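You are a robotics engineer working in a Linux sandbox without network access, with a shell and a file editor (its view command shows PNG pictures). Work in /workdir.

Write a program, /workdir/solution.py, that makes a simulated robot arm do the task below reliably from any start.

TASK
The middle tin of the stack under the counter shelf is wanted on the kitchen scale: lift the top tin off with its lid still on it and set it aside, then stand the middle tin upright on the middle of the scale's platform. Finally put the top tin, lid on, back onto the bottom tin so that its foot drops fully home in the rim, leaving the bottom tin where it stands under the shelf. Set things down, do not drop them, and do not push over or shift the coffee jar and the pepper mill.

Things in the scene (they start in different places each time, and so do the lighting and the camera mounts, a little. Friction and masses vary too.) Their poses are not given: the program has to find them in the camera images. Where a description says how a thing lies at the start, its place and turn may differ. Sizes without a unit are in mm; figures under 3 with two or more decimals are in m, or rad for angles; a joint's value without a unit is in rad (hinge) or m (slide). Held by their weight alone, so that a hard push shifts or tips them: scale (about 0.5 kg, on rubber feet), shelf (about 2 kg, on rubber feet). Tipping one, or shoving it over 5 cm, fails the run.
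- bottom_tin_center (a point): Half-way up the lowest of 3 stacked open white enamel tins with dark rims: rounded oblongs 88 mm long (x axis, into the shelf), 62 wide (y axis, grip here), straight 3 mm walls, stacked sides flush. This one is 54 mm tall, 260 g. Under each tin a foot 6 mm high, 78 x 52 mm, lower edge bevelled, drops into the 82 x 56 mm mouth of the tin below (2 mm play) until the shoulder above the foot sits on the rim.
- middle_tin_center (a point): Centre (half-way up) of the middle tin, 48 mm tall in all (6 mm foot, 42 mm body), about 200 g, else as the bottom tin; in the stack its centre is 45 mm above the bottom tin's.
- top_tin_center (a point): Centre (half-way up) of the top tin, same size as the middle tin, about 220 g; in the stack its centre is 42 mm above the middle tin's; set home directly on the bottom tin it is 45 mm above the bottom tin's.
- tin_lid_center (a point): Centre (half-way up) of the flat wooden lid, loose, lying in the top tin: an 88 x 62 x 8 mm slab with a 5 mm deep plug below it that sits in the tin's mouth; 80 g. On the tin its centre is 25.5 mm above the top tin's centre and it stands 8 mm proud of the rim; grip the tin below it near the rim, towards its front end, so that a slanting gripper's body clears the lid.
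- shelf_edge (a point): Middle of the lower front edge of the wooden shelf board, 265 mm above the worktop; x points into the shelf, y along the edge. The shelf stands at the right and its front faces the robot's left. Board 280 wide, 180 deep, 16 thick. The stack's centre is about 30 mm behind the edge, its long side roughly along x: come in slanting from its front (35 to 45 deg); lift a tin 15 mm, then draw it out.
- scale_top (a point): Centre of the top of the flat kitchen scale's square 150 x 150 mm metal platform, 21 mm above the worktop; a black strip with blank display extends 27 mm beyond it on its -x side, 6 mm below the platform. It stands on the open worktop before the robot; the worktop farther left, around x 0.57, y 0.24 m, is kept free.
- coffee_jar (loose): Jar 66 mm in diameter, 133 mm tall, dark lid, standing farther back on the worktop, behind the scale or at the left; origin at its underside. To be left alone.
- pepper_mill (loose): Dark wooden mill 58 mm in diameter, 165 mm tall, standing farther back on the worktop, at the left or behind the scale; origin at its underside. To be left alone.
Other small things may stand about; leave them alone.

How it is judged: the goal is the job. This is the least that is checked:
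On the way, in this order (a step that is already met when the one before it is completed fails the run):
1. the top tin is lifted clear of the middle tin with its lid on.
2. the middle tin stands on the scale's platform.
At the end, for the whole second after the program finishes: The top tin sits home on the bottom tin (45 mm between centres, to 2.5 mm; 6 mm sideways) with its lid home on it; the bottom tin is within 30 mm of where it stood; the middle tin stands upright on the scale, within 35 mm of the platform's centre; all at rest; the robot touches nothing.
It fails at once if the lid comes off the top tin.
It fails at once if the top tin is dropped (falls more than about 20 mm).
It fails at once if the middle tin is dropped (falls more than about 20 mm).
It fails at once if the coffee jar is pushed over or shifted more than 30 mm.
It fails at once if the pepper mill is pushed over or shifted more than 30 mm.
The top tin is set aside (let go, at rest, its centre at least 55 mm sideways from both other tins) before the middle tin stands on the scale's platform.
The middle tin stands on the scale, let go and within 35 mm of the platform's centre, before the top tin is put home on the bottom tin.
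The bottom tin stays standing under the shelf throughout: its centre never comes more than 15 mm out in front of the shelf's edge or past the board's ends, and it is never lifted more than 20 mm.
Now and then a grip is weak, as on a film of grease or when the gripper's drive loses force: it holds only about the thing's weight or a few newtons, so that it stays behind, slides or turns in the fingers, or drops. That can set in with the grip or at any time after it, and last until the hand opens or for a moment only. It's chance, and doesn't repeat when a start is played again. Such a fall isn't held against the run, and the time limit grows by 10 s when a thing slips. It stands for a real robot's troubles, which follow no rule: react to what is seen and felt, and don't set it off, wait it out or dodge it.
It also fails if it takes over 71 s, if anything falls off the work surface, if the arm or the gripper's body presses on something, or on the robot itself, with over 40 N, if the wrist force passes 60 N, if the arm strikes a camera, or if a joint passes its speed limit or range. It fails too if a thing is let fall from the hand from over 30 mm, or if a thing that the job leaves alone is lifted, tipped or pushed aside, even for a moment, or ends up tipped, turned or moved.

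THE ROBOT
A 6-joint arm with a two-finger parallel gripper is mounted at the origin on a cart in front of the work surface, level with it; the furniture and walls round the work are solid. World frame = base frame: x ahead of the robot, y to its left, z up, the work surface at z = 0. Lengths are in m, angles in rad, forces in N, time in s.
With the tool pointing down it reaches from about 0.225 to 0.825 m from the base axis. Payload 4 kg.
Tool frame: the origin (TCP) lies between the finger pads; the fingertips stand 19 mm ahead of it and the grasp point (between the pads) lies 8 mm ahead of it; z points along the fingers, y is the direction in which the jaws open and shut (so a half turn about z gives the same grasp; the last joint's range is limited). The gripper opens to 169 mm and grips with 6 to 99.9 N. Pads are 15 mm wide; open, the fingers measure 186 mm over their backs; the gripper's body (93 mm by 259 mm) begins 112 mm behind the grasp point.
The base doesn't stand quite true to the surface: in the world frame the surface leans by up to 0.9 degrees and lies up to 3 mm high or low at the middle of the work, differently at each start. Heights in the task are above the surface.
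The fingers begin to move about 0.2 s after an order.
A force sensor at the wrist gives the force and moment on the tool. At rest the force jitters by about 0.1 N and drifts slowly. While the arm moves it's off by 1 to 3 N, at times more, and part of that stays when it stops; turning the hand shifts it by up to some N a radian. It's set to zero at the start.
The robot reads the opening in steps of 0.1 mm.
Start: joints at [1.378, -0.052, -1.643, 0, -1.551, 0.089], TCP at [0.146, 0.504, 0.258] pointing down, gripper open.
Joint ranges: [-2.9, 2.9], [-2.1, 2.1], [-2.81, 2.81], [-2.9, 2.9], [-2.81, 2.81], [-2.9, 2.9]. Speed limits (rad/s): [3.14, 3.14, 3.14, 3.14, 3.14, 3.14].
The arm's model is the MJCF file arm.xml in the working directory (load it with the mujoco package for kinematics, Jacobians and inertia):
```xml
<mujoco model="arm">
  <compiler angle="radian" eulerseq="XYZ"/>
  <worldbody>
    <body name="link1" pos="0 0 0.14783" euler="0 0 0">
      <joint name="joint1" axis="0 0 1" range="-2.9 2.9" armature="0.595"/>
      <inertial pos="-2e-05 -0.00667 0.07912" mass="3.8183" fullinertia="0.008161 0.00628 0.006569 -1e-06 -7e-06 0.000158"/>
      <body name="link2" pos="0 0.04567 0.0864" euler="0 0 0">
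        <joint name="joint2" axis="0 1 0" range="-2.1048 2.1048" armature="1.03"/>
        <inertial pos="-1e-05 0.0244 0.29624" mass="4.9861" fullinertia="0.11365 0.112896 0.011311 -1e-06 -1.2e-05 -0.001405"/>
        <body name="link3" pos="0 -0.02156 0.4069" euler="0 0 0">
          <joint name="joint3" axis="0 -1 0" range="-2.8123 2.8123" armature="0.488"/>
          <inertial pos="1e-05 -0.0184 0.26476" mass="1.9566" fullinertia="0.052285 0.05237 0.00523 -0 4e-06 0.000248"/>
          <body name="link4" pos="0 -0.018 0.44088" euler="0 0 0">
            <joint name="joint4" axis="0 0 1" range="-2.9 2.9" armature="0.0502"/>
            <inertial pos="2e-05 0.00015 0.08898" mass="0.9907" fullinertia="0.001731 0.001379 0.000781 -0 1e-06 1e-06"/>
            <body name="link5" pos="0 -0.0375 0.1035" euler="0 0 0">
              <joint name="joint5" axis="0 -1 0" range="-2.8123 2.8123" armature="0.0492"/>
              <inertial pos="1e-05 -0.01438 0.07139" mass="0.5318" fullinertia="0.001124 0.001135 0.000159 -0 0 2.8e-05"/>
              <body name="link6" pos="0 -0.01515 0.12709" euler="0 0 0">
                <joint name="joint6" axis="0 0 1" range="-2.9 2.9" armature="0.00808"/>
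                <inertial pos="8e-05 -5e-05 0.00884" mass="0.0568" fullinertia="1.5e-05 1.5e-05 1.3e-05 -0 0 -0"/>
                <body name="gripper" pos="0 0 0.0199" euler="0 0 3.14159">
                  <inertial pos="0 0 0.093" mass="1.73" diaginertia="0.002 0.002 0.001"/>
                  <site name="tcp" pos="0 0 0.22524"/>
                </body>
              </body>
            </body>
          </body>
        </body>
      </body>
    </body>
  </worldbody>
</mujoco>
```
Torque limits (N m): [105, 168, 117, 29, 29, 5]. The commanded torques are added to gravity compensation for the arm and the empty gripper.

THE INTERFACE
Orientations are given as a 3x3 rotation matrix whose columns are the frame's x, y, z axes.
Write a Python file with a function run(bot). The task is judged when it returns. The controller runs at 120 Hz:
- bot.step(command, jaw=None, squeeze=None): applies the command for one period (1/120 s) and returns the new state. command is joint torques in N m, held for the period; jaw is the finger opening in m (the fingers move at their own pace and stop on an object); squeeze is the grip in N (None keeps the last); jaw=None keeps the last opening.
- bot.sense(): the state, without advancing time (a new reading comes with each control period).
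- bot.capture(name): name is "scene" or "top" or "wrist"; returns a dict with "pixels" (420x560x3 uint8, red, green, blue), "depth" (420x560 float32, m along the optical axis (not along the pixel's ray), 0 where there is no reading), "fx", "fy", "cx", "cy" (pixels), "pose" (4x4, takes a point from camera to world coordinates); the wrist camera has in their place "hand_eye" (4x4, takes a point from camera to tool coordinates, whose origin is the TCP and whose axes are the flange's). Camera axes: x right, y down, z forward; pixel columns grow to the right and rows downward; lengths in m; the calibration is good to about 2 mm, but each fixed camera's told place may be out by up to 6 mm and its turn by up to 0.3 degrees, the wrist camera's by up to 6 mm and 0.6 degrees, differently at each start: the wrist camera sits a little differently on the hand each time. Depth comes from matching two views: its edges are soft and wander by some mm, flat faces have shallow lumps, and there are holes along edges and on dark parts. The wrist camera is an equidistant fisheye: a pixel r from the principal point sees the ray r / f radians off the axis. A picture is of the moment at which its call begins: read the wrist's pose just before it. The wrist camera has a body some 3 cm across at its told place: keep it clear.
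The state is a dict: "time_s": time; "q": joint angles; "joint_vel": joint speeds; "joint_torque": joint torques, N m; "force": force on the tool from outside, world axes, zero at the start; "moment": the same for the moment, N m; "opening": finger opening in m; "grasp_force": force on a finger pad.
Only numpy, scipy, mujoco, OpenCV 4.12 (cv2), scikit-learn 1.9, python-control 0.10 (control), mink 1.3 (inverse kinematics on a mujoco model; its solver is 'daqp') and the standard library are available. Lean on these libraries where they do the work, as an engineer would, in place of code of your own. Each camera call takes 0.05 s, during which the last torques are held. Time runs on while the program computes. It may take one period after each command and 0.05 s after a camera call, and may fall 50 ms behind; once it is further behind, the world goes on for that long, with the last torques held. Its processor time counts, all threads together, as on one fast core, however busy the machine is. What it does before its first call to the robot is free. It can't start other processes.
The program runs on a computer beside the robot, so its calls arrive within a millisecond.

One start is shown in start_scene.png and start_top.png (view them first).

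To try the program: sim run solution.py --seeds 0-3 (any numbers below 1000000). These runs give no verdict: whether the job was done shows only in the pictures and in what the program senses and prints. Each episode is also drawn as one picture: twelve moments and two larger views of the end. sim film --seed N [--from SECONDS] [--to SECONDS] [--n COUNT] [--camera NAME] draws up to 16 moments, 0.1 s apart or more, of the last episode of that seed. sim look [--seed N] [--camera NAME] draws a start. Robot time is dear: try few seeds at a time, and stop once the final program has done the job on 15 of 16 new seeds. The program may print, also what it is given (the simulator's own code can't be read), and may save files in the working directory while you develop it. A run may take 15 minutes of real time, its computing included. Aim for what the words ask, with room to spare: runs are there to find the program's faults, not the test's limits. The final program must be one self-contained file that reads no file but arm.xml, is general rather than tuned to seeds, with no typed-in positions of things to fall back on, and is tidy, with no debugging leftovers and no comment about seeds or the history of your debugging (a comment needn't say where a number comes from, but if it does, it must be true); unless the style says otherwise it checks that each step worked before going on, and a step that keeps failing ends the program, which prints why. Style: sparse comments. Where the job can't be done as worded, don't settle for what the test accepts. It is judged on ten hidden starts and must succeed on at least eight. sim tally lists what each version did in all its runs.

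View /workdir/start_scene.png

View /workdir/start_top.png

```bash
cd /workdir; ls -la; cat arm.xml; sim --help; sim run --help; sim film --help; sim look --help; nproc; python -V
```

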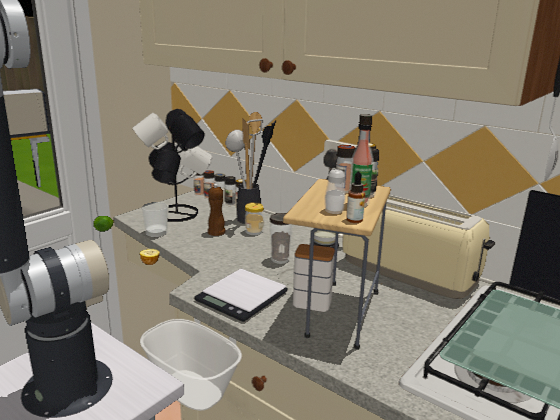

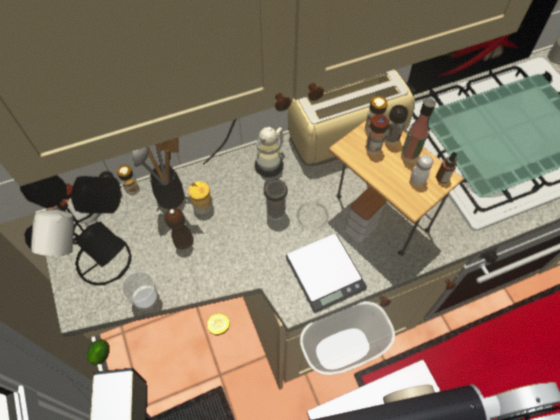

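```text
total 744
drwxr-xr-x  3 agent agent   4096 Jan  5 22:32 .
drwxr-xr-x 23 root  root    4096 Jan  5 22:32 ..
-rw-r--r--  1 agent agent   2086 Jan  1  1970 arm.xml
drwxr-xr-x  2 agent agent   4096 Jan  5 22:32 pics
-rw-r--r--  1 agent agent 363849 Jan  1  1970 start_scene.png
-rw-r--r--  1 agent agent 378270 Jan  1  1970 start_top.png
<mujoco model="arm">
  <compiler angle="radian" eulerseq="XYZ"/>
  <worldbody>
    <body name="link1" pos="0 0 0.14783" euler="0 0 0">
      <joint name="joint1" axis="0 0 1" range="-2.9 2.9" armature="0.595"/>
      <inertial pos="-2e-05 -0.00667 0.07912" mass="3.8183" fullinertia="0.008161 0.00628 0.006569 -1e-06 -7e-06 0.000158"/>
      <body name="link2" pos="0 0.04567 0.0864" euler="0 0 0">
        <joint name="joint2" axis="0 1 0" range="-2.1048 2.1048" armature="1.03"/>
        <inertial pos="-1e-05 0.0244 0.29624" mass="4.9861" fullinertia="0.11365 0.112896 0.011311 -1e-06 -1.2e-05 -0.001405"/>
        <body name="link3" pos="0 -0.02156 0.4069" euler="0 0 0">
          <joint name="joint3" axis="0 -1 0" range="-2.8123 2.8123" armature="0.488"/>
          <inertial pos="1e-05 -0.0184 0.26476" mass="1.9566" fullinertia="0.052285 0.05237 0.00523 -0 4e-06 0.000248"/>
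          <body name="link4" pos="0 -0.018 0.44088" euler="0 0 0">
            <joint name="joint4" axis="0 0 1" range="-2.9 2.9" armature="0.0502"/>
            <inertial pos="2e-05 0.00015 0.08898" mass="0.9907" fullinertia="0.001731 0.001379 0.000781 -0 1e-06 1e-06"/>
            <body name="link5" pos="0 -0.0375 0.1035" euler="0 0 0">
              <joint name="joint5" axis="0 -1 0" range="-2.8123 2.8123" armature="0.0492"/>
              <inertial pos="1e-05 -0.01438 0.07139" mass="0.5318" fullinertia="0.001124 0.001135 0.000159 -0 0 2.8e-05"/>
              <body name="link6" pos="0 -0.01515 0.12709" euler="0 0 0">
                <joint name="joint6" axis="0 0 1" range="-2.9 2.9" armature="0.00808"/>
                <inertial pos="8e-05 -5e-05 0.00884" mass="0.0568" fullinertia="1.5e-05 1.5e-05 1.3e-05 -0 0 -0"/>
                <body name="gripper" pos="0 0 0.0199" euler="0 0 3.14159">
                  <inertial pos="0 0 0.093" mass="1.73" diaginertia="0.002 0.002 0.001"/>
                  <site name="tcp" pos="0 0 0.22524"/>
                </body>
              </body>
            </body>
          </body>
        </body>
      </body>
    </body>
  </worldbody>
</mujoco>usage: sim [-h] {run,look,film,tally} ...

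positional arguments:
  {run,look,film,tally}

options:
  -h, --help            show this help message and exit
usage: sim run [-h] [--seeds SEEDS] [--film] program

positional arguments:
  program

options:
  -h, --help     show this help message and exit
  --seeds SEEDS
  --film
usage: sim film [-h] [--seed SEED] [--from START] [--to STOP] [--n N]
                [--camera CAMERA]

options:
  -h, --help       show this help message and exit
  --seed SEED
  --from START
  --to STOP
  --n N
  --camera CAMERA
usage: sim look [-h] [--seed SEED] [--camera CAMERA]

options:
  -h, --help       show this help message and exit
  --seed SEED
  --camera CAMERA
4
Python 3.13.15
```

```bash
cd /workdir; mkdir -p dev; cat > dev/probe.py <<'E'
import numpy as np, pickle, time, os
def run(bot):
    s=bot.sense()
    d={n:bot.capture(n) for n in ("scene","top","wrist")}
    d['s']=s
    print(s)
    for n in ("scene","top","wrist"):
        print(n,{k:v for k,v in d[n].items() if k not in('pixels','depth')})
    pickle.dump(d,open('/workdir/dev/p_%d.pkl'%int(d['top']['pose'][0,3]*1e6),'wb'))
E
sim run dev/probe.py --seeds 0-5; ls dev pics; sim tally
```

```text
seed 0: ran (1.45 s)
  peaks (forces smoothed over 0.04 s; joint_speed as a share of its limit): {'wrist_N': 0.96, 'joint_speed': 0.01}
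  printed:
    {'time_s': 0.0, 'q': array([ 1.37751228, -0.04997495, -1.64537612,  0.00352639, -1.54920445,
            0.08866823]), 'joint_vel': array([ 7.80717696e-04, -4.51547481e-04, -1.57474453e-03, -6.55374644e-04,
           -1.30081043e-03, -5.02695984e-05]), 'joint_torque': array([-5.44188593e-03, -2.07325641e+01,  2.21413043e+01, -1.36075282e+00,
           -5.25333625e-02,  1.02566847e-02]), 'force': array([0., 0., 0.]), 'moment': array([-2.77024004e-05, -3.89781624e-04,  2.35782958e-04]), 'grasp_force': 0.0, 'opening': 0.169074}
    scene {'fx': 510.96423820046937, 'fy': 510.96423820046937, 'cx': 265.82836209650407, 'cy': 206.4034719600537, 'pose': array([[ 0.62939004, -0.29990892,  0.71688411, -0.37915596],
           [-0.77619092, -0.19827205,  0.59851136, -0.79525007],
           [-0.03736081, -0.93313602, -0.35757703,  0.65385147],
           [ 0.        ,  0.        ,  0.        ,  1.        ]])}
    top {'fx': 512.6084388388776, 'fy': 512.6084388388776, 'cx': 282.33794785898925, 'cy': 206.19999337430383, 'pose': array([[-0.41847315, -0.786414  ,  0.45434926,  0.01537186],
           [-0.90822077,  0.36449336, -0.20562008,  0.31325405],
           [-0.00390477, -0.49869592, -0.86676821,  1.31210027],
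           [ 0.        ,  0.        ,  0.        ,  1.        ]])}
    wrist {'fx': 325.19226210127806, 'fy': 325.19226210127806, 'cx': 281.632614637283, 'cy': 211.54290800425193, 'hand_eye': array([[-1.20487968e-03, -9.78127932e-01, -2.08000715e-01,
             6.92477899e-02],
           [ 9.99998908e-01, -1.00041645e-03, -1.08818420e-03,
             1.01801704e-02],
           [ 8.56296024e-04, -2.08001799e-01,  9.78128068e-01,
            -2.06264442e-01],
           [ 0.00000000e+00,  0.00000000e+00,  0.00000000e+00,
             1.00000000e+00]])}
seed 1: ran (1.45 s)
  peaks (forces smoothed over 0.04 s; joint_speed as a share of its limit): {'wrist_N': 1.03, 'joint_speed': 0.01}
  printed:
    {'time_s': 0.0, 'q': array([ 1.37921368, -0.04997952, -1.64536207,  0.00343188, -1.55057785,
            0.08730184]), 'joint_vel': array([-2.93185941e-04,  3.06056006e-04, -1.34298465e-03, -6.43580819e-05,
            1.68692504e-03,  1.30536424e-03]), 'joint_torque': array([-2.81976964e-01, -2.04351454e+01,  2.21718803e+01, -1.36242590e+00,
            1.87518545e-02,  2.39183069e-02]), 'force': array([0., 0., 0.]), 'moment': array([0.00451779, 0.00301169, 0.00170235]), 'grasp_force': 0.0, 'opening': 0.169074}
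    scene {'fx': 510.96423820046937, 'fy': 510.96423820046937, 'cx': 265.82836209650407, 'cy': 206.4034719600537, 'pose': array([[ 0.63514021, -0.29336938,  0.71451474, -0.35487351],
           [-0.77231648, -0.22786681,  0.59296203, -0.7708319 ],
           [-0.01114271, -0.92844554, -0.37130139,  0.67293154],
           [ 0.        ,  0.        ,  0.        ,  1.        ]])}
    top {'fx': 512.6084388388776, 'fy': 512.6084388388776, 'cx': 282.33794785898925, 'cy': 206.19999337430383, 'pose': array([[-0.46870774, -0.77541896,  0.42312939,  0.03102546],
           [-0.88333814,  0.41423729, -0.21936546,  0.31457959],
           [-0.00517584, -0.47658462, -0.87911337,  1.30922228],
           [ 0.        ,  0.        ,  0.        ,  1.        ]])}
    wrist {'fx': 325.19226210127806, 'fy': 325.19226210127806, 'cx': 281.632614637283, 'cy': 211.54290800425193, 'hand_eye': array([[-1.20487968e-03, -9.78127932e-01, -2.08000715e-01,
             6.92471717e-02],
           [ 9.99998908e-01, -1.00041645e-03, -1.08818420e-03,
             1.01866913e-02],
           [ 8.56296024e-04, -2.08001799e-01,  9.78128068e-01,
            -2.06263135e-01],
           [ 0.00000000e+00,  0.00000000e+00,  0.00000000e+00,
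             1.00000000e+00]])}
seed 2: ran (1.45 s)
  peaks (forces smoothed over 0.04 s; joint_speed as a share of its limit): {'wrist_N': 0.95, 'joint_speed': 0.01}
  printed:
    {'time_s': 0.0, 'q': array([ 1.37711844, -0.04993988, -1.64538013,  0.00354555, -1.54920057,
            0.08863016]), 'joint_vel': array([-0.00048673, -0.00066428,  0.00096413,  0.00055117,  0.00093569,
           -0.0011912 ]), 'joint_torque': array([ 5.14539899e-02, -2.09391294e+01,  2.21343596e+01, -1.35976590e+00,
           -6.14430945e-02, -1.84997322e-02]), 'force': array([0., 0., 0.]), 'moment': array([-6.93532124e-05,  6.56336280e-04,  4.94938891e-04]), 'grasp_force': 0.0, 'opening': 0.169074}
    scene {'fx': 510.96423820046937, 'fy': 510.96423820046937, 'cx': 265.82836209650407, 'cy': 206.4034719600537, 'pose': array([[ 0.63700816, -0.27903462,  0.71858213, -0.38573602],
           [-0.77084924, -0.22638349,  0.59543427, -0.79693574],
           [-0.00347164, -0.93321498, -0.35930176,  0.65459817],
           [ 0.        ,  0.        ,  0.        ,  1.        ]])}
    top {'fx': 512.6084388388776, 'fy': 512.6084388388776, 'cx': 282.33794785898925, 'cy': 206.19999337430383, 'pose': array([[-0.44238839, -0.77611712,  0.44937149, -0.00243435],
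           [-0.89642164,  0.39767402, -0.19566198,  0.29212524],
           [-0.02684676, -0.48938491, -0.87165455,  1.33185833],
           [ 0.        ,  0.        ,  0.        ,  1.        ]])}
    wrist {'fx': 325.19226210127806, 'fy': 325.19226210127806, 'cx': 281.632614637283, 'cy': 211.54290800425193, 'hand_eye': array([[-1.20487968e-03, -9.78127932e-01, -2.08000715e-01,
             6.92506487e-02],
           [ 9.99998908e-01, -1.00041645e-03, -1.08818420e-03,
             1.02044417e-02],
           [ 8.56296024e-04, -2.08001799e-01,  9.78128068e-01,
            -2.06266643e-01],
           [ 0.00000000e+00,  0.00000000e+00,  0.00000000e+00,
             1.00000000e+00]])}
seed 3: ran (1.45 s)
  peaks (forces smoothed over 0.04 s; joint_speed as a share of its limit): {'wrist_N': 1.02, 'joint_speed': 0.01}
  printed:
    {'time_s': 0.0, 'q': array([ 1.37632466, -0.04997611, -1.64537545,  0.00360404, -1.54920072,
            0.0889083 ]), 'joint_vel': array([-0.00074338,  0.00080771,  0.00014682,  0.00085982, -0.00031092,
           -0.00083239]), 'joint_torque': array([ 2.96866892e-01, -2.07858717e+01,  2.21312806e+01, -1.29998150e+00,
           -3.36925389e-02, -3.67314377e-03]), 'force': array([0., 0., 0.]), 'moment': array([-0.00355661,  0.00055706,  0.00271129]), 'grasp_force': 0.0, 'opening': 0.169074}
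    scene {'fx': 510.96423820046937, 'fy': 510.96423820046937, 'cx': 265.82836209650407, 'cy': 206.4034719600537, 'pose': array([[ 0.6538821 , -0.24494457,  0.7158494 , -0.38426201],
           [-0.75593664, -0.25101212,  0.60460955, -0.78123745],
           [ 0.03159104, -0.93648015, -0.34929491,  0.65014044],
           [ 0.        ,  0.        ,  0.        ,  1.        ]])}
    top {'fx': 512.6084388388776, 'fy': 512.6084388388776, 'cx': 282.33794785898925, 'cy': 206.19999337430383, 'pose': array([[-0.42892246, -0.7813117 ,  0.45340661, -0.00334198],
           [-0.90325239,  0.37798638, -0.20312906,  0.29985121],
           [-0.01267441, -0.49666722, -0.86784851,  1.31609339],
           [ 0.        ,  0.        ,  0.        ,  1.        ]])}
    wrist {'fx': 325.19226210127806, 'fy': 325.19226210127806, 'cx': 281.632614637283, 'cy': 211.54290800425193, 'hand_eye': array([[-1.20487968e-03, -9.78127932e-01, -2.08000715e-01,
             6.92471209e-02],
           [ 9.99998908e-01, -1.00041645e-03, -1.08818420e-03,
             1.01877964e-02],
           [ 8.56296024e-04, -2.08001799e-01,  9.78128068e-01,
            -2.06262986e-01],
           [ 0.00000000e+00,  0.00000000e+00,  0.00000000e+00,
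             1.00000000e+00]])}
seed 4: ran (1.45 s)
  peaks (forces smoothed over 0.04 s; joint_speed as a share of its limit): {'wrist_N': 0.93, 'joint_speed': 0.01}
  printed:
    {'time_s': 0.0, 'q': array([ 1.37901952, -0.04998274, -1.64535614,  0.00346026, -1.55100366,
            0.08773269]), 'joint_vel': array([-0.0001661 ,  0.00039916, -0.00046313, -0.00070348, -0.00071888,
            0.00031735]), 'joint_torque': array([-1.78177032e-01, -2.04408932e+01,  2.21526967e+01, -1.35183404e+00,
           -2.72259582e-02, -1.40314962e-02]), 'force': array([0., 0., 0.]), 'moment': array([ 0.00063091, -0.00118002,  0.00552191]), 'grasp_force': 0.0, 'opening': 0.169074}
    scene {'fx': 510.96423820046937, 'fy': 510.96423820046937, 'cx': 265.82836209650407, 'cy': 206.4034719600537, 'pose': array([[ 6.33479785e-01, -3.03338594e-01,  7.11820946e-01,
            -3.61865194e-01],
           [-7.73758998e-01, -2.49071796e-01,  5.82460516e-01,
            -7.65753112e-01],
           [ 6.11767301e-04, -9.19754825e-01, -3.92492914e-01,
             6.95720969e-01],
           [ 0.00000000e+00,  0.00000000e+00,  0.00000000e+00,
             1.00000000e+00]])}
    top {'fx': 512.6084388388776, 'fy': 512.6084388388776, 'cx': 282.33794785898925, 'cy': 206.19999337430383, 'pose': array([[-0.45463631, -0.7705693 ,  0.44668645,  0.02847289],
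           [-0.89065226,  0.39706855, -0.22152903,  0.31516009],
           [-0.00666167, -0.49855744, -0.86683107,  1.30632235],
           [ 0.        ,  0.        ,  0.        ,  1.        ]])}
    wrist {'fx': 325.19226210127806, 'fy': 325.19226210127806, 'cx': 281.632614637283, 'cy': 211.54290800425193, 'hand_eye': array([[-1.20487968e-03, -9.78127932e-01, -2.08000715e-01,
             6.92465591e-02],
           [ 9.99998908e-01, -1.00041645e-03, -1.08818420e-03,
             1.01833285e-02],
           [ 8.56296024e-04, -2.08001799e-01,  9.78128068e-01,
            -2.06262498e-01],
           [ 0.00000000e+00,  0.00000000e+00,  0.00000000e+00,
             1.00000000e+00]])}
seed 5: ran (1.45 s)
  peaks (forces smoothed over 0.04 s; joint_speed as a share of its limit): {'wrist_N': 0.97, 'joint_speed': 0.01}
  printed:
    {'time_s': 0.0, 'q': array([ 1.37756709, -0.0499478 , -1.64536538,  0.00352351, -1.54919786,
            0.08867234]), 'joint_vel': array([ 4.27032152e-04,  1.67038367e-03, -7.85158575e-04, -1.39342975e-03,
            4.71969770e-04, -7.53966295e-05]), 'joint_torque': array([-1.55675797e-02, -2.10430092e+01,  2.20667922e+01, -1.34209549e+00,
           -9.92229934e-02,  1.19588548e-02]), 'force': array([0., 0., 0.]), 'moment': array([-0.00531424, -0.00186908, -0.00045338]), 'grasp_force': 0.0, 'opening': 0.169074}
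    scene {'fx': 510.96423820046937, 'fy': 510.96423820046937, 'cx': 265.82836209650407, 'cy': 206.4034719600537, 'pose': array([[ 0.62622839, -0.27833968,  0.72826164, -0.37224488],
           [-0.77929764, -0.19580653,  0.59527724, -0.77052524],
           [-0.02309089, -0.94031209, -0.33952907,  0.64818131],
           [ 0.        ,  0.        ,  0.        ,  1.        ]])}
    top {'fx': 512.6084388388776, 'fy': 512.6084388388776, 'cx': 282.33794785898925, 'cy': 206.19999337430383, 'pose': array([[-0.43301626, -0.77619614,  0.45827554, -0.00821024],
           [-0.90118192,  0.3836129 , -0.20177287,  0.29475141],
           [-0.01918509, -0.50036056, -0.86560455,  1.33181296],
           [ 0.        ,  0.        ,  0.        ,  1.        ]])}
    wrist {'fx': 325.19226210127806, 'fy': 325.19226210127806, 'cx': 281.632614637283, 'cy': 211.54290800425193, 'hand_eye': array([[-1.20487968e-03, -9.78127932e-01, -2.08000715e-01,
             6.92507714e-02],
           [ 9.99998908e-01, -1.00041645e-03, -1.08818420e-03,
             1.02006532e-02],
           [ 8.56296024e-04, -2.08001799e-01,  9.78128068e-01,
            -2.06267138e-01],
           [ 0.00000000e+00,  0.00000000e+00,  0.00000000e+00,
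             1.00000000e+00]])}
6 run
dev:
p_-2434.pkl
p_-3341.pkl
p_-8210.pkl
p_15371.pkl
p_28472.pkl
p_31025.pkl
probe.py

pics:
version 1, dev/probe.py: 6 runs, on seeds 0-5; peak wrist force 1 N, highest fall 0 mm, largest shift of a thing to be left alone 1 mm
The program as it stands hasn't run.
```

```bash
cd /workdir; python -c "import matplotlib; print(matplotlib.__version__)"; cat > dev/v.py <<'E'
import numpy as np,pickle,glob,cv2
def cloud(c):
    v,u=np.mgrid[:420,:560];d=c['depth']
    P=np.stack([(u-c['cx'])/c['fx']*d,(v-c['cy'])/c['fy']*d,d],-1)
    return P@c['pose'][:3,:3].T+c['pose'][:3,3]
def ortho(P,C,res=0.002):
    im=np.zeros((int(0.9/res),int(1.3/res),3),np.uint8)
    o=np.argsort(P[:,2]);P=P[o];C=C[o]
    r=((1.1-P[:,0])/res).astype(int);c=((0.7-P[:,1])/res).astype(int)
    m=(r>=0)&(r<im.shape[0])&(c>=0)&(c<im.shape[1])&(P[:,2]<0.32)&(P[:,2]>-0.03)
    im[r[m],c[m]]=C[m]
    for x in np.arange(0.2,1.1,.1): cv2.putText(im,'%.1f'%x,(0,int((1.1-x)/res)),0,.4,(0,255,0))
    for y in np.arange(-.5,.7,.1): cv2.putText(im,'|%.1f'%y,(int((0.7-y)/res),440),0,.4,(0,255,0))
    cv2.circle(im,(int((.7-.24)/res),int((1.1-.57)/res)),5,(255,0,0))
    return im
if __name__=='__main__':
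  ims=[];sc=[]
  for f in sorted(glob.glob('dev/p_*.pkl')):
    d=pickle.load(open(f,'rb'))
    P=np.concatenate([cloud(d[n])[d[n]['depth']>0] for n in('scene','top')]);C=np.concatenate([d[n]['pixels'][d[n]['depth']>0] for n in('scene','top')])
    ims.append(ortho(P,C));sc.append(d['scene']['pixels'])
  cv2.imwrite('dev/o.png',np.vstack([np.hstack(ims[:3]),np.hstack(ims[3:6])])[...,::-1])
  cv2.imwrite('dev/s.png',np.vstack([np.hstack(sc[:3]),np.hstack(sc[3:6])])[...,::-1])
  dd=[cv2.applyColorMap((d[n]['depth']*400%256).astype(np.uint8),cv2.COLORMAP_JET) for n in('scene','top','wrist')]
  cv2.imwrite('dev/d.png',np.vstack([np.hstack([d[n]['pixels'][...,::-1] for n in('scene','top','wrist')]),np.hstack(dd)]))
E
python dev/v.py
```

View /workdir/dev/o.png

View /workdir/dev/s.png

View /workdir/dev/d.png

```text
3.11.2
```

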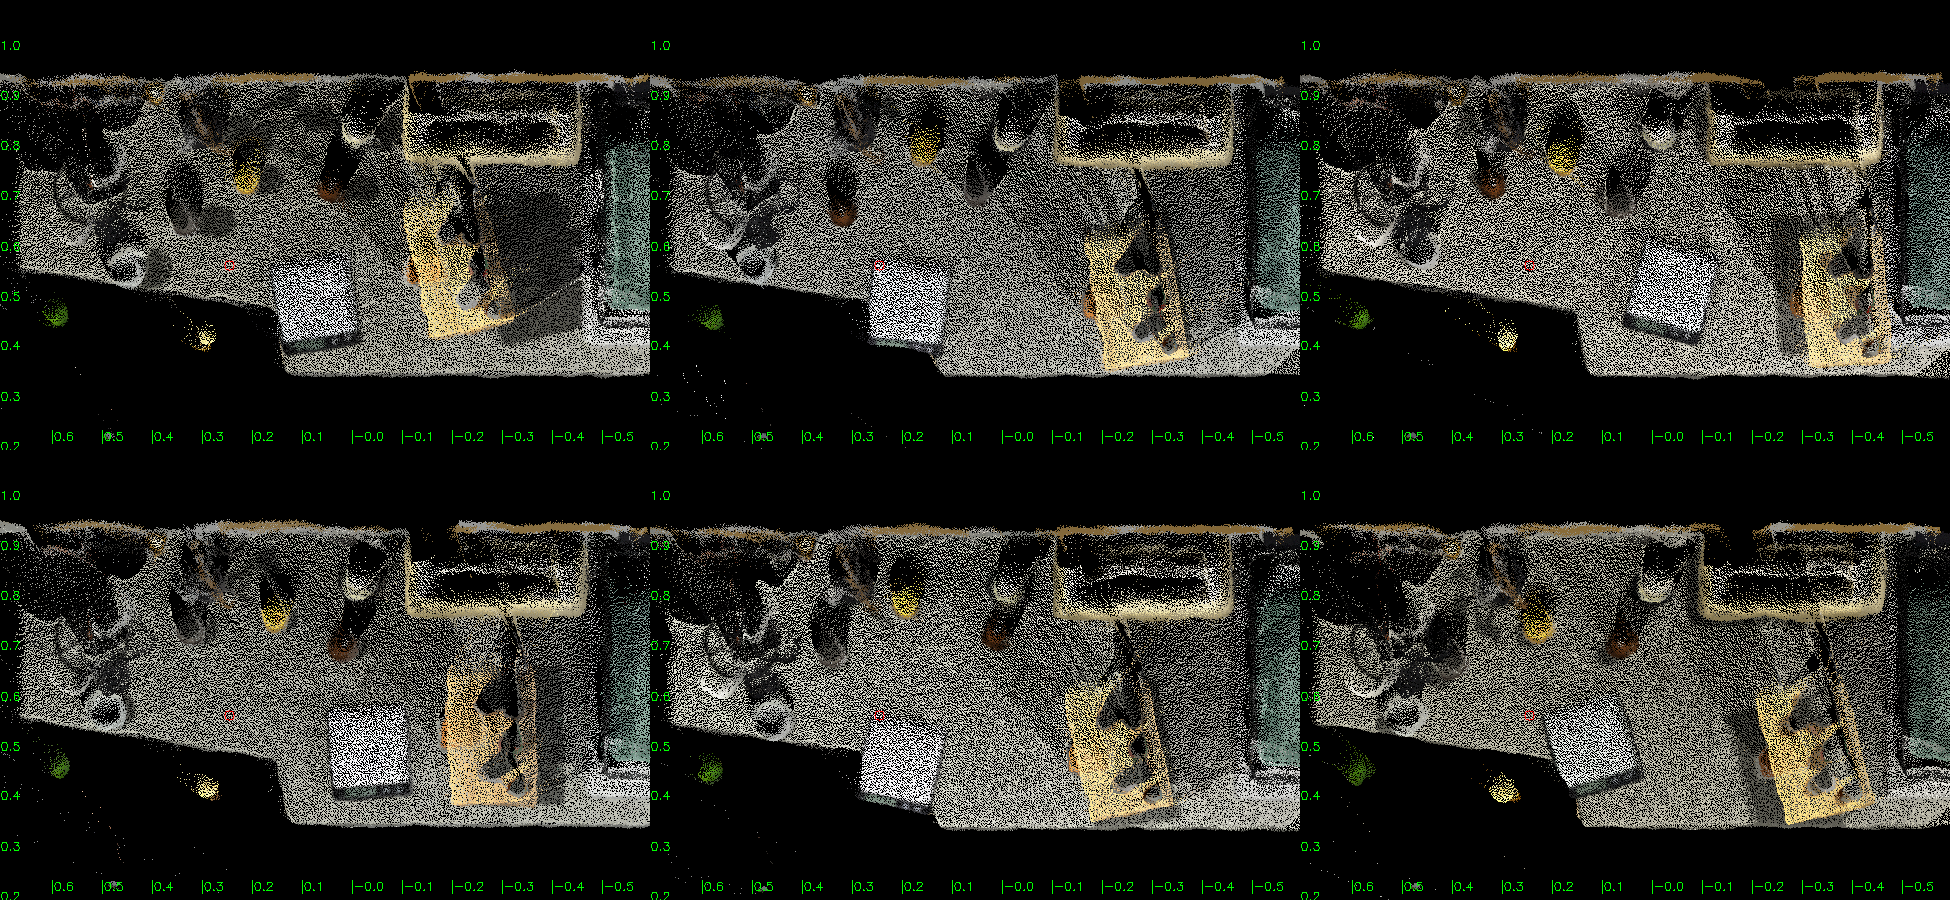

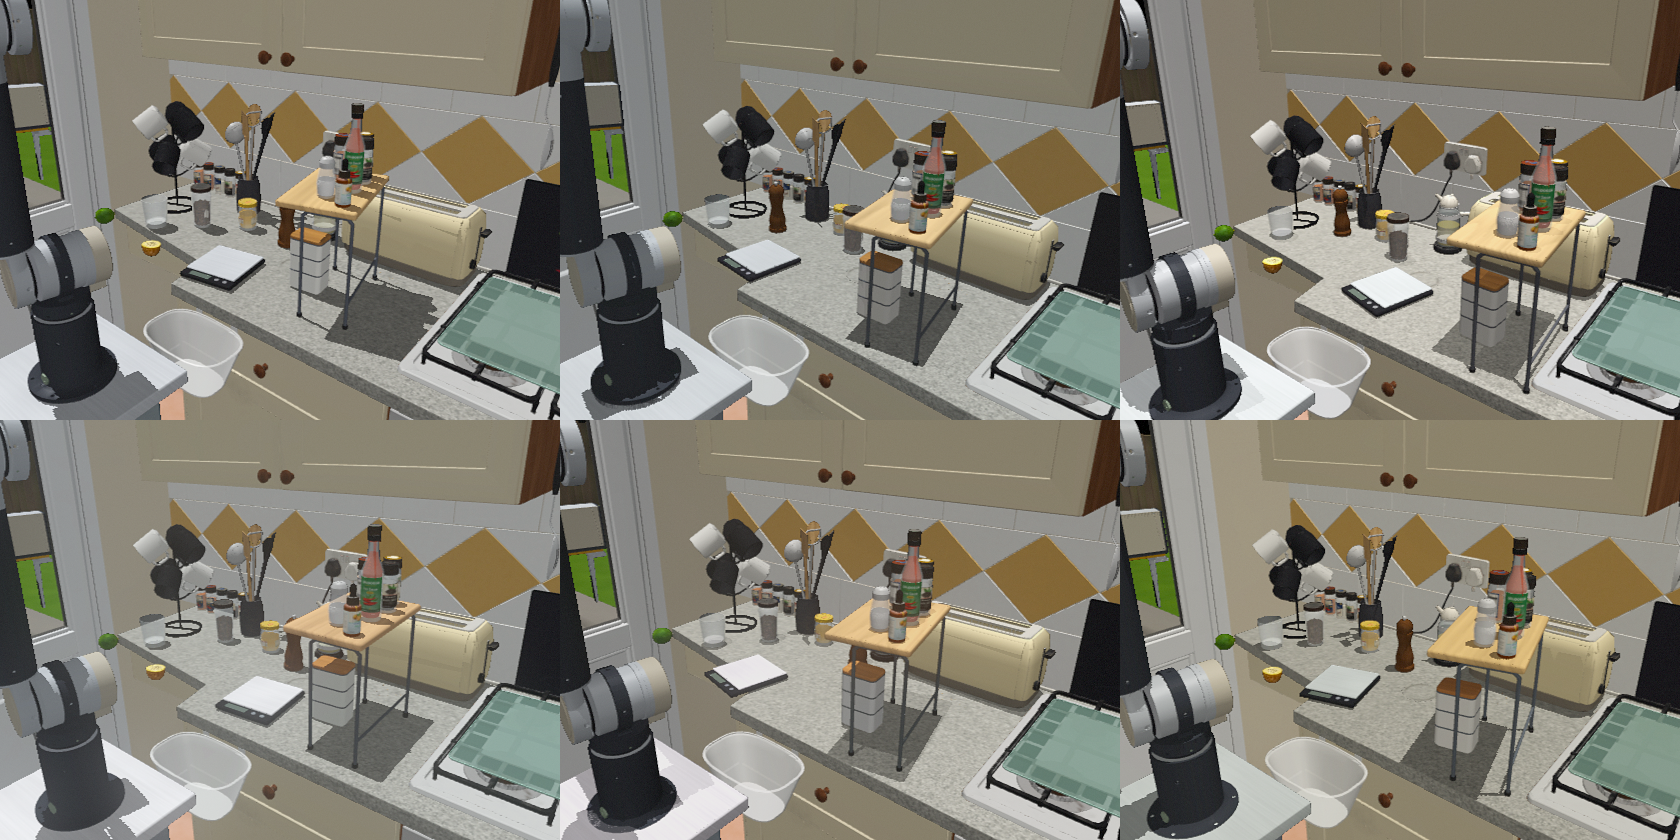

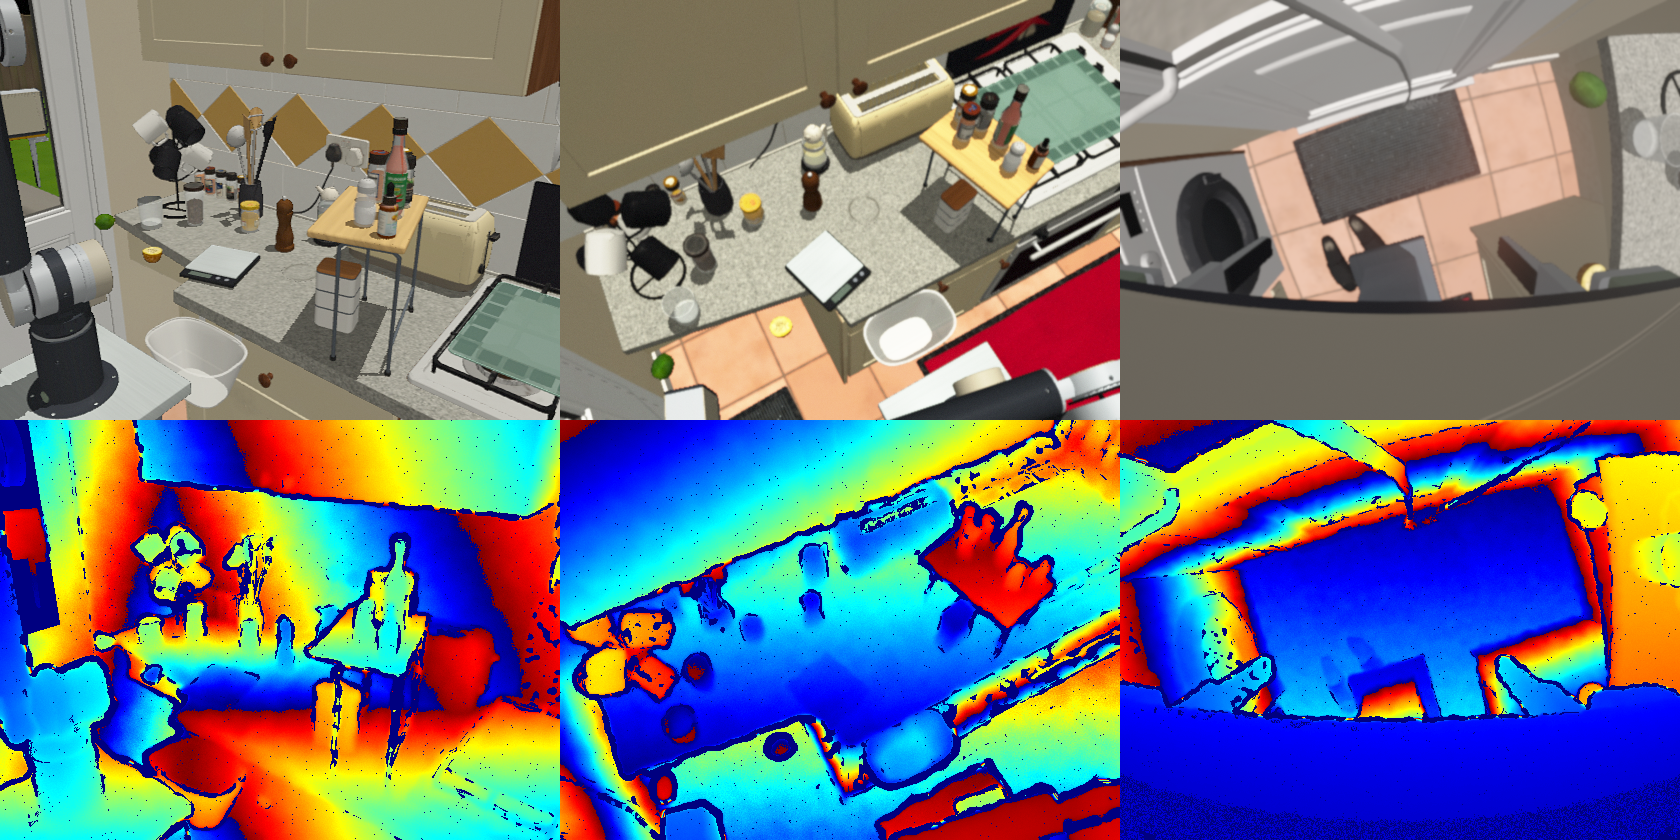

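```bash
cd /workdir; cat > dev/base.py <<'E'
import numpy as np, mujoco, cv2
from scipy import ndimage
from scipy.spatial.transform import Rotation as Rot
DT=1/120
model=mujoco.MjModel.from_xml_path('arm.xml'); model.opt.gravity[:]=0; data=mujoco.MjData(model)
def fk(q):
    data.qpos[:]=q; mujoco.mj_kinematics(model,data); mujoco.mj_comPos(model,data)
    T=np.eye(4);T[:3,:3]=data.site_xmat[0].reshape(3,3);T[:3,3]=data.site_xpos[0]
    J=np.zeros((6,6));mujoco.mj_jacSite(model,data,J[:3],J[3:],0)
    return T,J
def ik(T,q):
    q=q.copy()
    for i in range(100):
        A,J=fk(q); e=np.r_[T[:3,3]-A[:3,3],Rot.from_matrix(T[:3,:3]@A[:3,:3].T).as_rotvec()]
        if np.abs(e).max()<1e-5:break
        d=np.linalg.solve(J.T@J+1e-5*np.eye(6),J.T@e); q+=d*min(1,.3/np.abs(d).max())
    return q
def tool(p,yaw,s=np.radians(38)):
    h=np.array([np.cos(yaw),np.sin(yaw),0]);z=h*np.cos(s)-np.array([0,0,np.sin(s)]);x=h*np.sin(s)+np.array([0,0,np.cos(s)])
    T=np.eye(4);T[:3,:3]=np.c_[x,np.cross(z,x),z];T[:3,3]=p-.008*z;return T
def cloud(c):
    v,u=np.mgrid[:420,:560];d=c['depth']
    P=np.stack([(u-c['cx'])/c['fx']*d,(v-c['cy'])/c['fy']*d,d],-1)
    k=np.ones((3,3),np.uint8)
    ok=(d>0)&(cv2.dilate(d,k)-cv2.erode(np.where(d>0,d,9).astype(np.float32),k)<.025)
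    return (P@c['pose'][:3,:3].T+c['pose'][:3,3])[ok]
def coarse(d):
    from sklearn.cluster import DBSCAN
    P=np.concatenate([cloud(d[n]) for n in('scene','top')])
    P=P[(P[:,0]>.3)&(P[:,0]<.74)&(P[:,1]>-.52)&(P[:,1]<.05)]
    B=P[abs(P[:,2]-.281)<.012];l=DBSCAN(.012,min_samples=8).fit_predict(B[:,:2]);B=B[l==np.bincount(l[l>=0]).argmax()]
    c,(w,h),a=cv2.minAreaRect(B[:,:2].astype(np.float32));a=np.radians(a+(90 if w>h else 0));a=a%np.pi-np.pi
    S=P[(P[:,2]>.04)&(P[:,2]<.16)&(np.linalg.norm(P[:,:2]-c,axis=1)<.14)];l=DBSCAN(.008,min_samples=8).fit_predict(S[:,:2]);S=S[l==np.bincount(l[l>=0]).argmax()]
    S=S[S[:,2]>.13]
    c2,(w2,h2),a2=cv2.minAreaRect(S[:,:2].astype(np.float32));a2=np.radians(a2+(0 if w2>h2 else 90))%np.pi-np.pi
    print(np.round([*c,w,h,np.degrees(a),*c2,w2,h2,np.degrees(a2)],3))
    return np.array(c2),a
E
cat > dev/probe2.py <<'E'
import sys;sys.path.insert(0,'/workdir/dev')
from base import *
import pickle, sklearn.cluster
def run(bot):
    d={n:bot.capture(n) for n in ("scene","top")}
    c,a=coarse(d)
    s=bot.sense();log=[];I=np.zeros(6);qr=s['q'].copy()
    w=np.array([22,22,22,28,28,35.])
    def step(q,v,acc,jaw=None):
        nonlocal s,I
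        data.qpos[:]=s['q'];data.qvel[:]=v;mujoco.mj_forward(model,data);M=np.zeros((6,6))
        for i in range(6): mujoco.mj_mulM(model,data,M[i],np.eye(6)[i])
        e=q-s['q'];I+=M@(22*22*e)*4*DT
        t=M@(acc+22*22*e+1.6*22*(v-s['joint_vel']))+data.qfrc_bias+I
        log.append(np.r_[s['time_s'],q,v,s['q'],s['joint_vel'],t,M@acc+data.qfrc_bias,s['force'],s['moment'],s['opening'],s['joint_torque']])
        s=bot.step(t,jaw=jaw,squeeze=30)
    def mv(q1,T,jaw=None):
        nonlocal qr
        n=int(T/DT);D=q1-qr
        for i in range(n+60):
            u=min(1,i/n);step(qr+D*(10*u**3-15*u**4+6*u**5),D*30*u*u*(1-u)**2/T,D*(60*u-180*u*u+120*u**3)/T/T,jaw)
        qr=q1
    h=np.array([np.cos(a),np.sin(a),0]);p=np.r_[c,.12]
    d['w']=[]
    for off,up,T,jaw in[(.12,.12,3,.062),(.12,.02,1.2,0.0),(.08,.0,1.2,.062),(.08,-.04,1.2,.11),(.01,0,1.5,.11)]:
        mv(ik(tool(p-h*off+[0,0,up],a),qr),T,jaw);print(qr.round(2))
        d['w'].append((fk(s['q'])[0],s['opening'],bot.capture('wrist')));s=bot.sense()
    d['log']=np.array(log);d['c']=c;d['a']=a
    pickle.dump(d,open('/workdir/dev/w_%d.pkl'%int(d['top']['pose'][0,3]*1e6),'wb'))
E
python -c "
import sys;sys.path.insert(0,'dev')
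from base import *
import glob,pickle
for f in sorted(glob.glob('dev/p_*')):
    d=pickle.load(open(f,'rb'));c,a=coarse(d)
    q0=d['s']['q'];h=np.array([np.cos(a),np.sin(a),0]);q=ik(tool(np.r_[c,.24]-.12*h,a),q0);print(q.round(2))
print([fk(q0+(q-q0)*u)[0][:3,3].round(2) for u in np.linspace(0,1,8)])
"
```

```text
[ 5.66000e-01 -2.16000e-01  2.78000e-01  1.78000e-01 -7.73380e+01
  5.58000e-01 -1.50000e-01  9.20000e-02  8.60000e-02 -1.11531e+02]
[ 0.56  0.03 -1.92 -0.84 -1.59  2.08]
[ 5.0200e-01 -2.7100e-01  2.7300e-01  1.7300e-01 -7.9891e+01  4.7900e-01
 -2.0900e-01  7.5000e-02  8.8000e-02 -7.7697e+01]
[ 0.53 -0.17 -2.11 -0.83 -1.6   2.08]
[ 4.99000e-01 -3.90000e-01  2.65000e-01  1.77000e-01 -8.59530e+01
  4.78000e-01 -3.23000e-01  8.20000e-02  8.00000e-02 -1.67716e+02]
[ 0.27 -0.16 -2.1  -0.89 -1.49  1.99]
[ 5.2100e-01 -2.8300e-01  2.7600e-01  1.8600e-01 -8.9765e+01  5.3000e-01
 -2.2200e-01  8.0000e-02  1.0400e-01 -5.7686e+01]
[ 0.41  0.11 -1.84 -0.81 -1.63  2.11]
[  0.501  -0.236   0.271   0.176 -77.96    0.472  -0.183   0.089   0.098
 -71.355]
[ 0.6  -0.19 -2.13 -0.82 -1.63  2.1 ]
[ 4.97000e-01 -3.30000e-01  2.72000e-01  1.87000e-01 -7.54600e+01
  4.79000e-01 -2.72000e-01  1.07000e-01  8.20000e-02 -1.04481e+02]
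[ 0.41 -0.33 -2.24 -0.9  -1.48  1.94]
[array([0.14, 0.5 , 0.25]), array([0.25, 0.44, 0.24]), array([0.33, 0.35, 0.23]), array([0.4 , 0.25, 0.22]), array([0.44, 0.15, 0.22]), array([0.46, 0.05, 0.23]), array([ 0.46, -0.06,  0.24]), array([ 0.45, -0.15,  0.24])]
```

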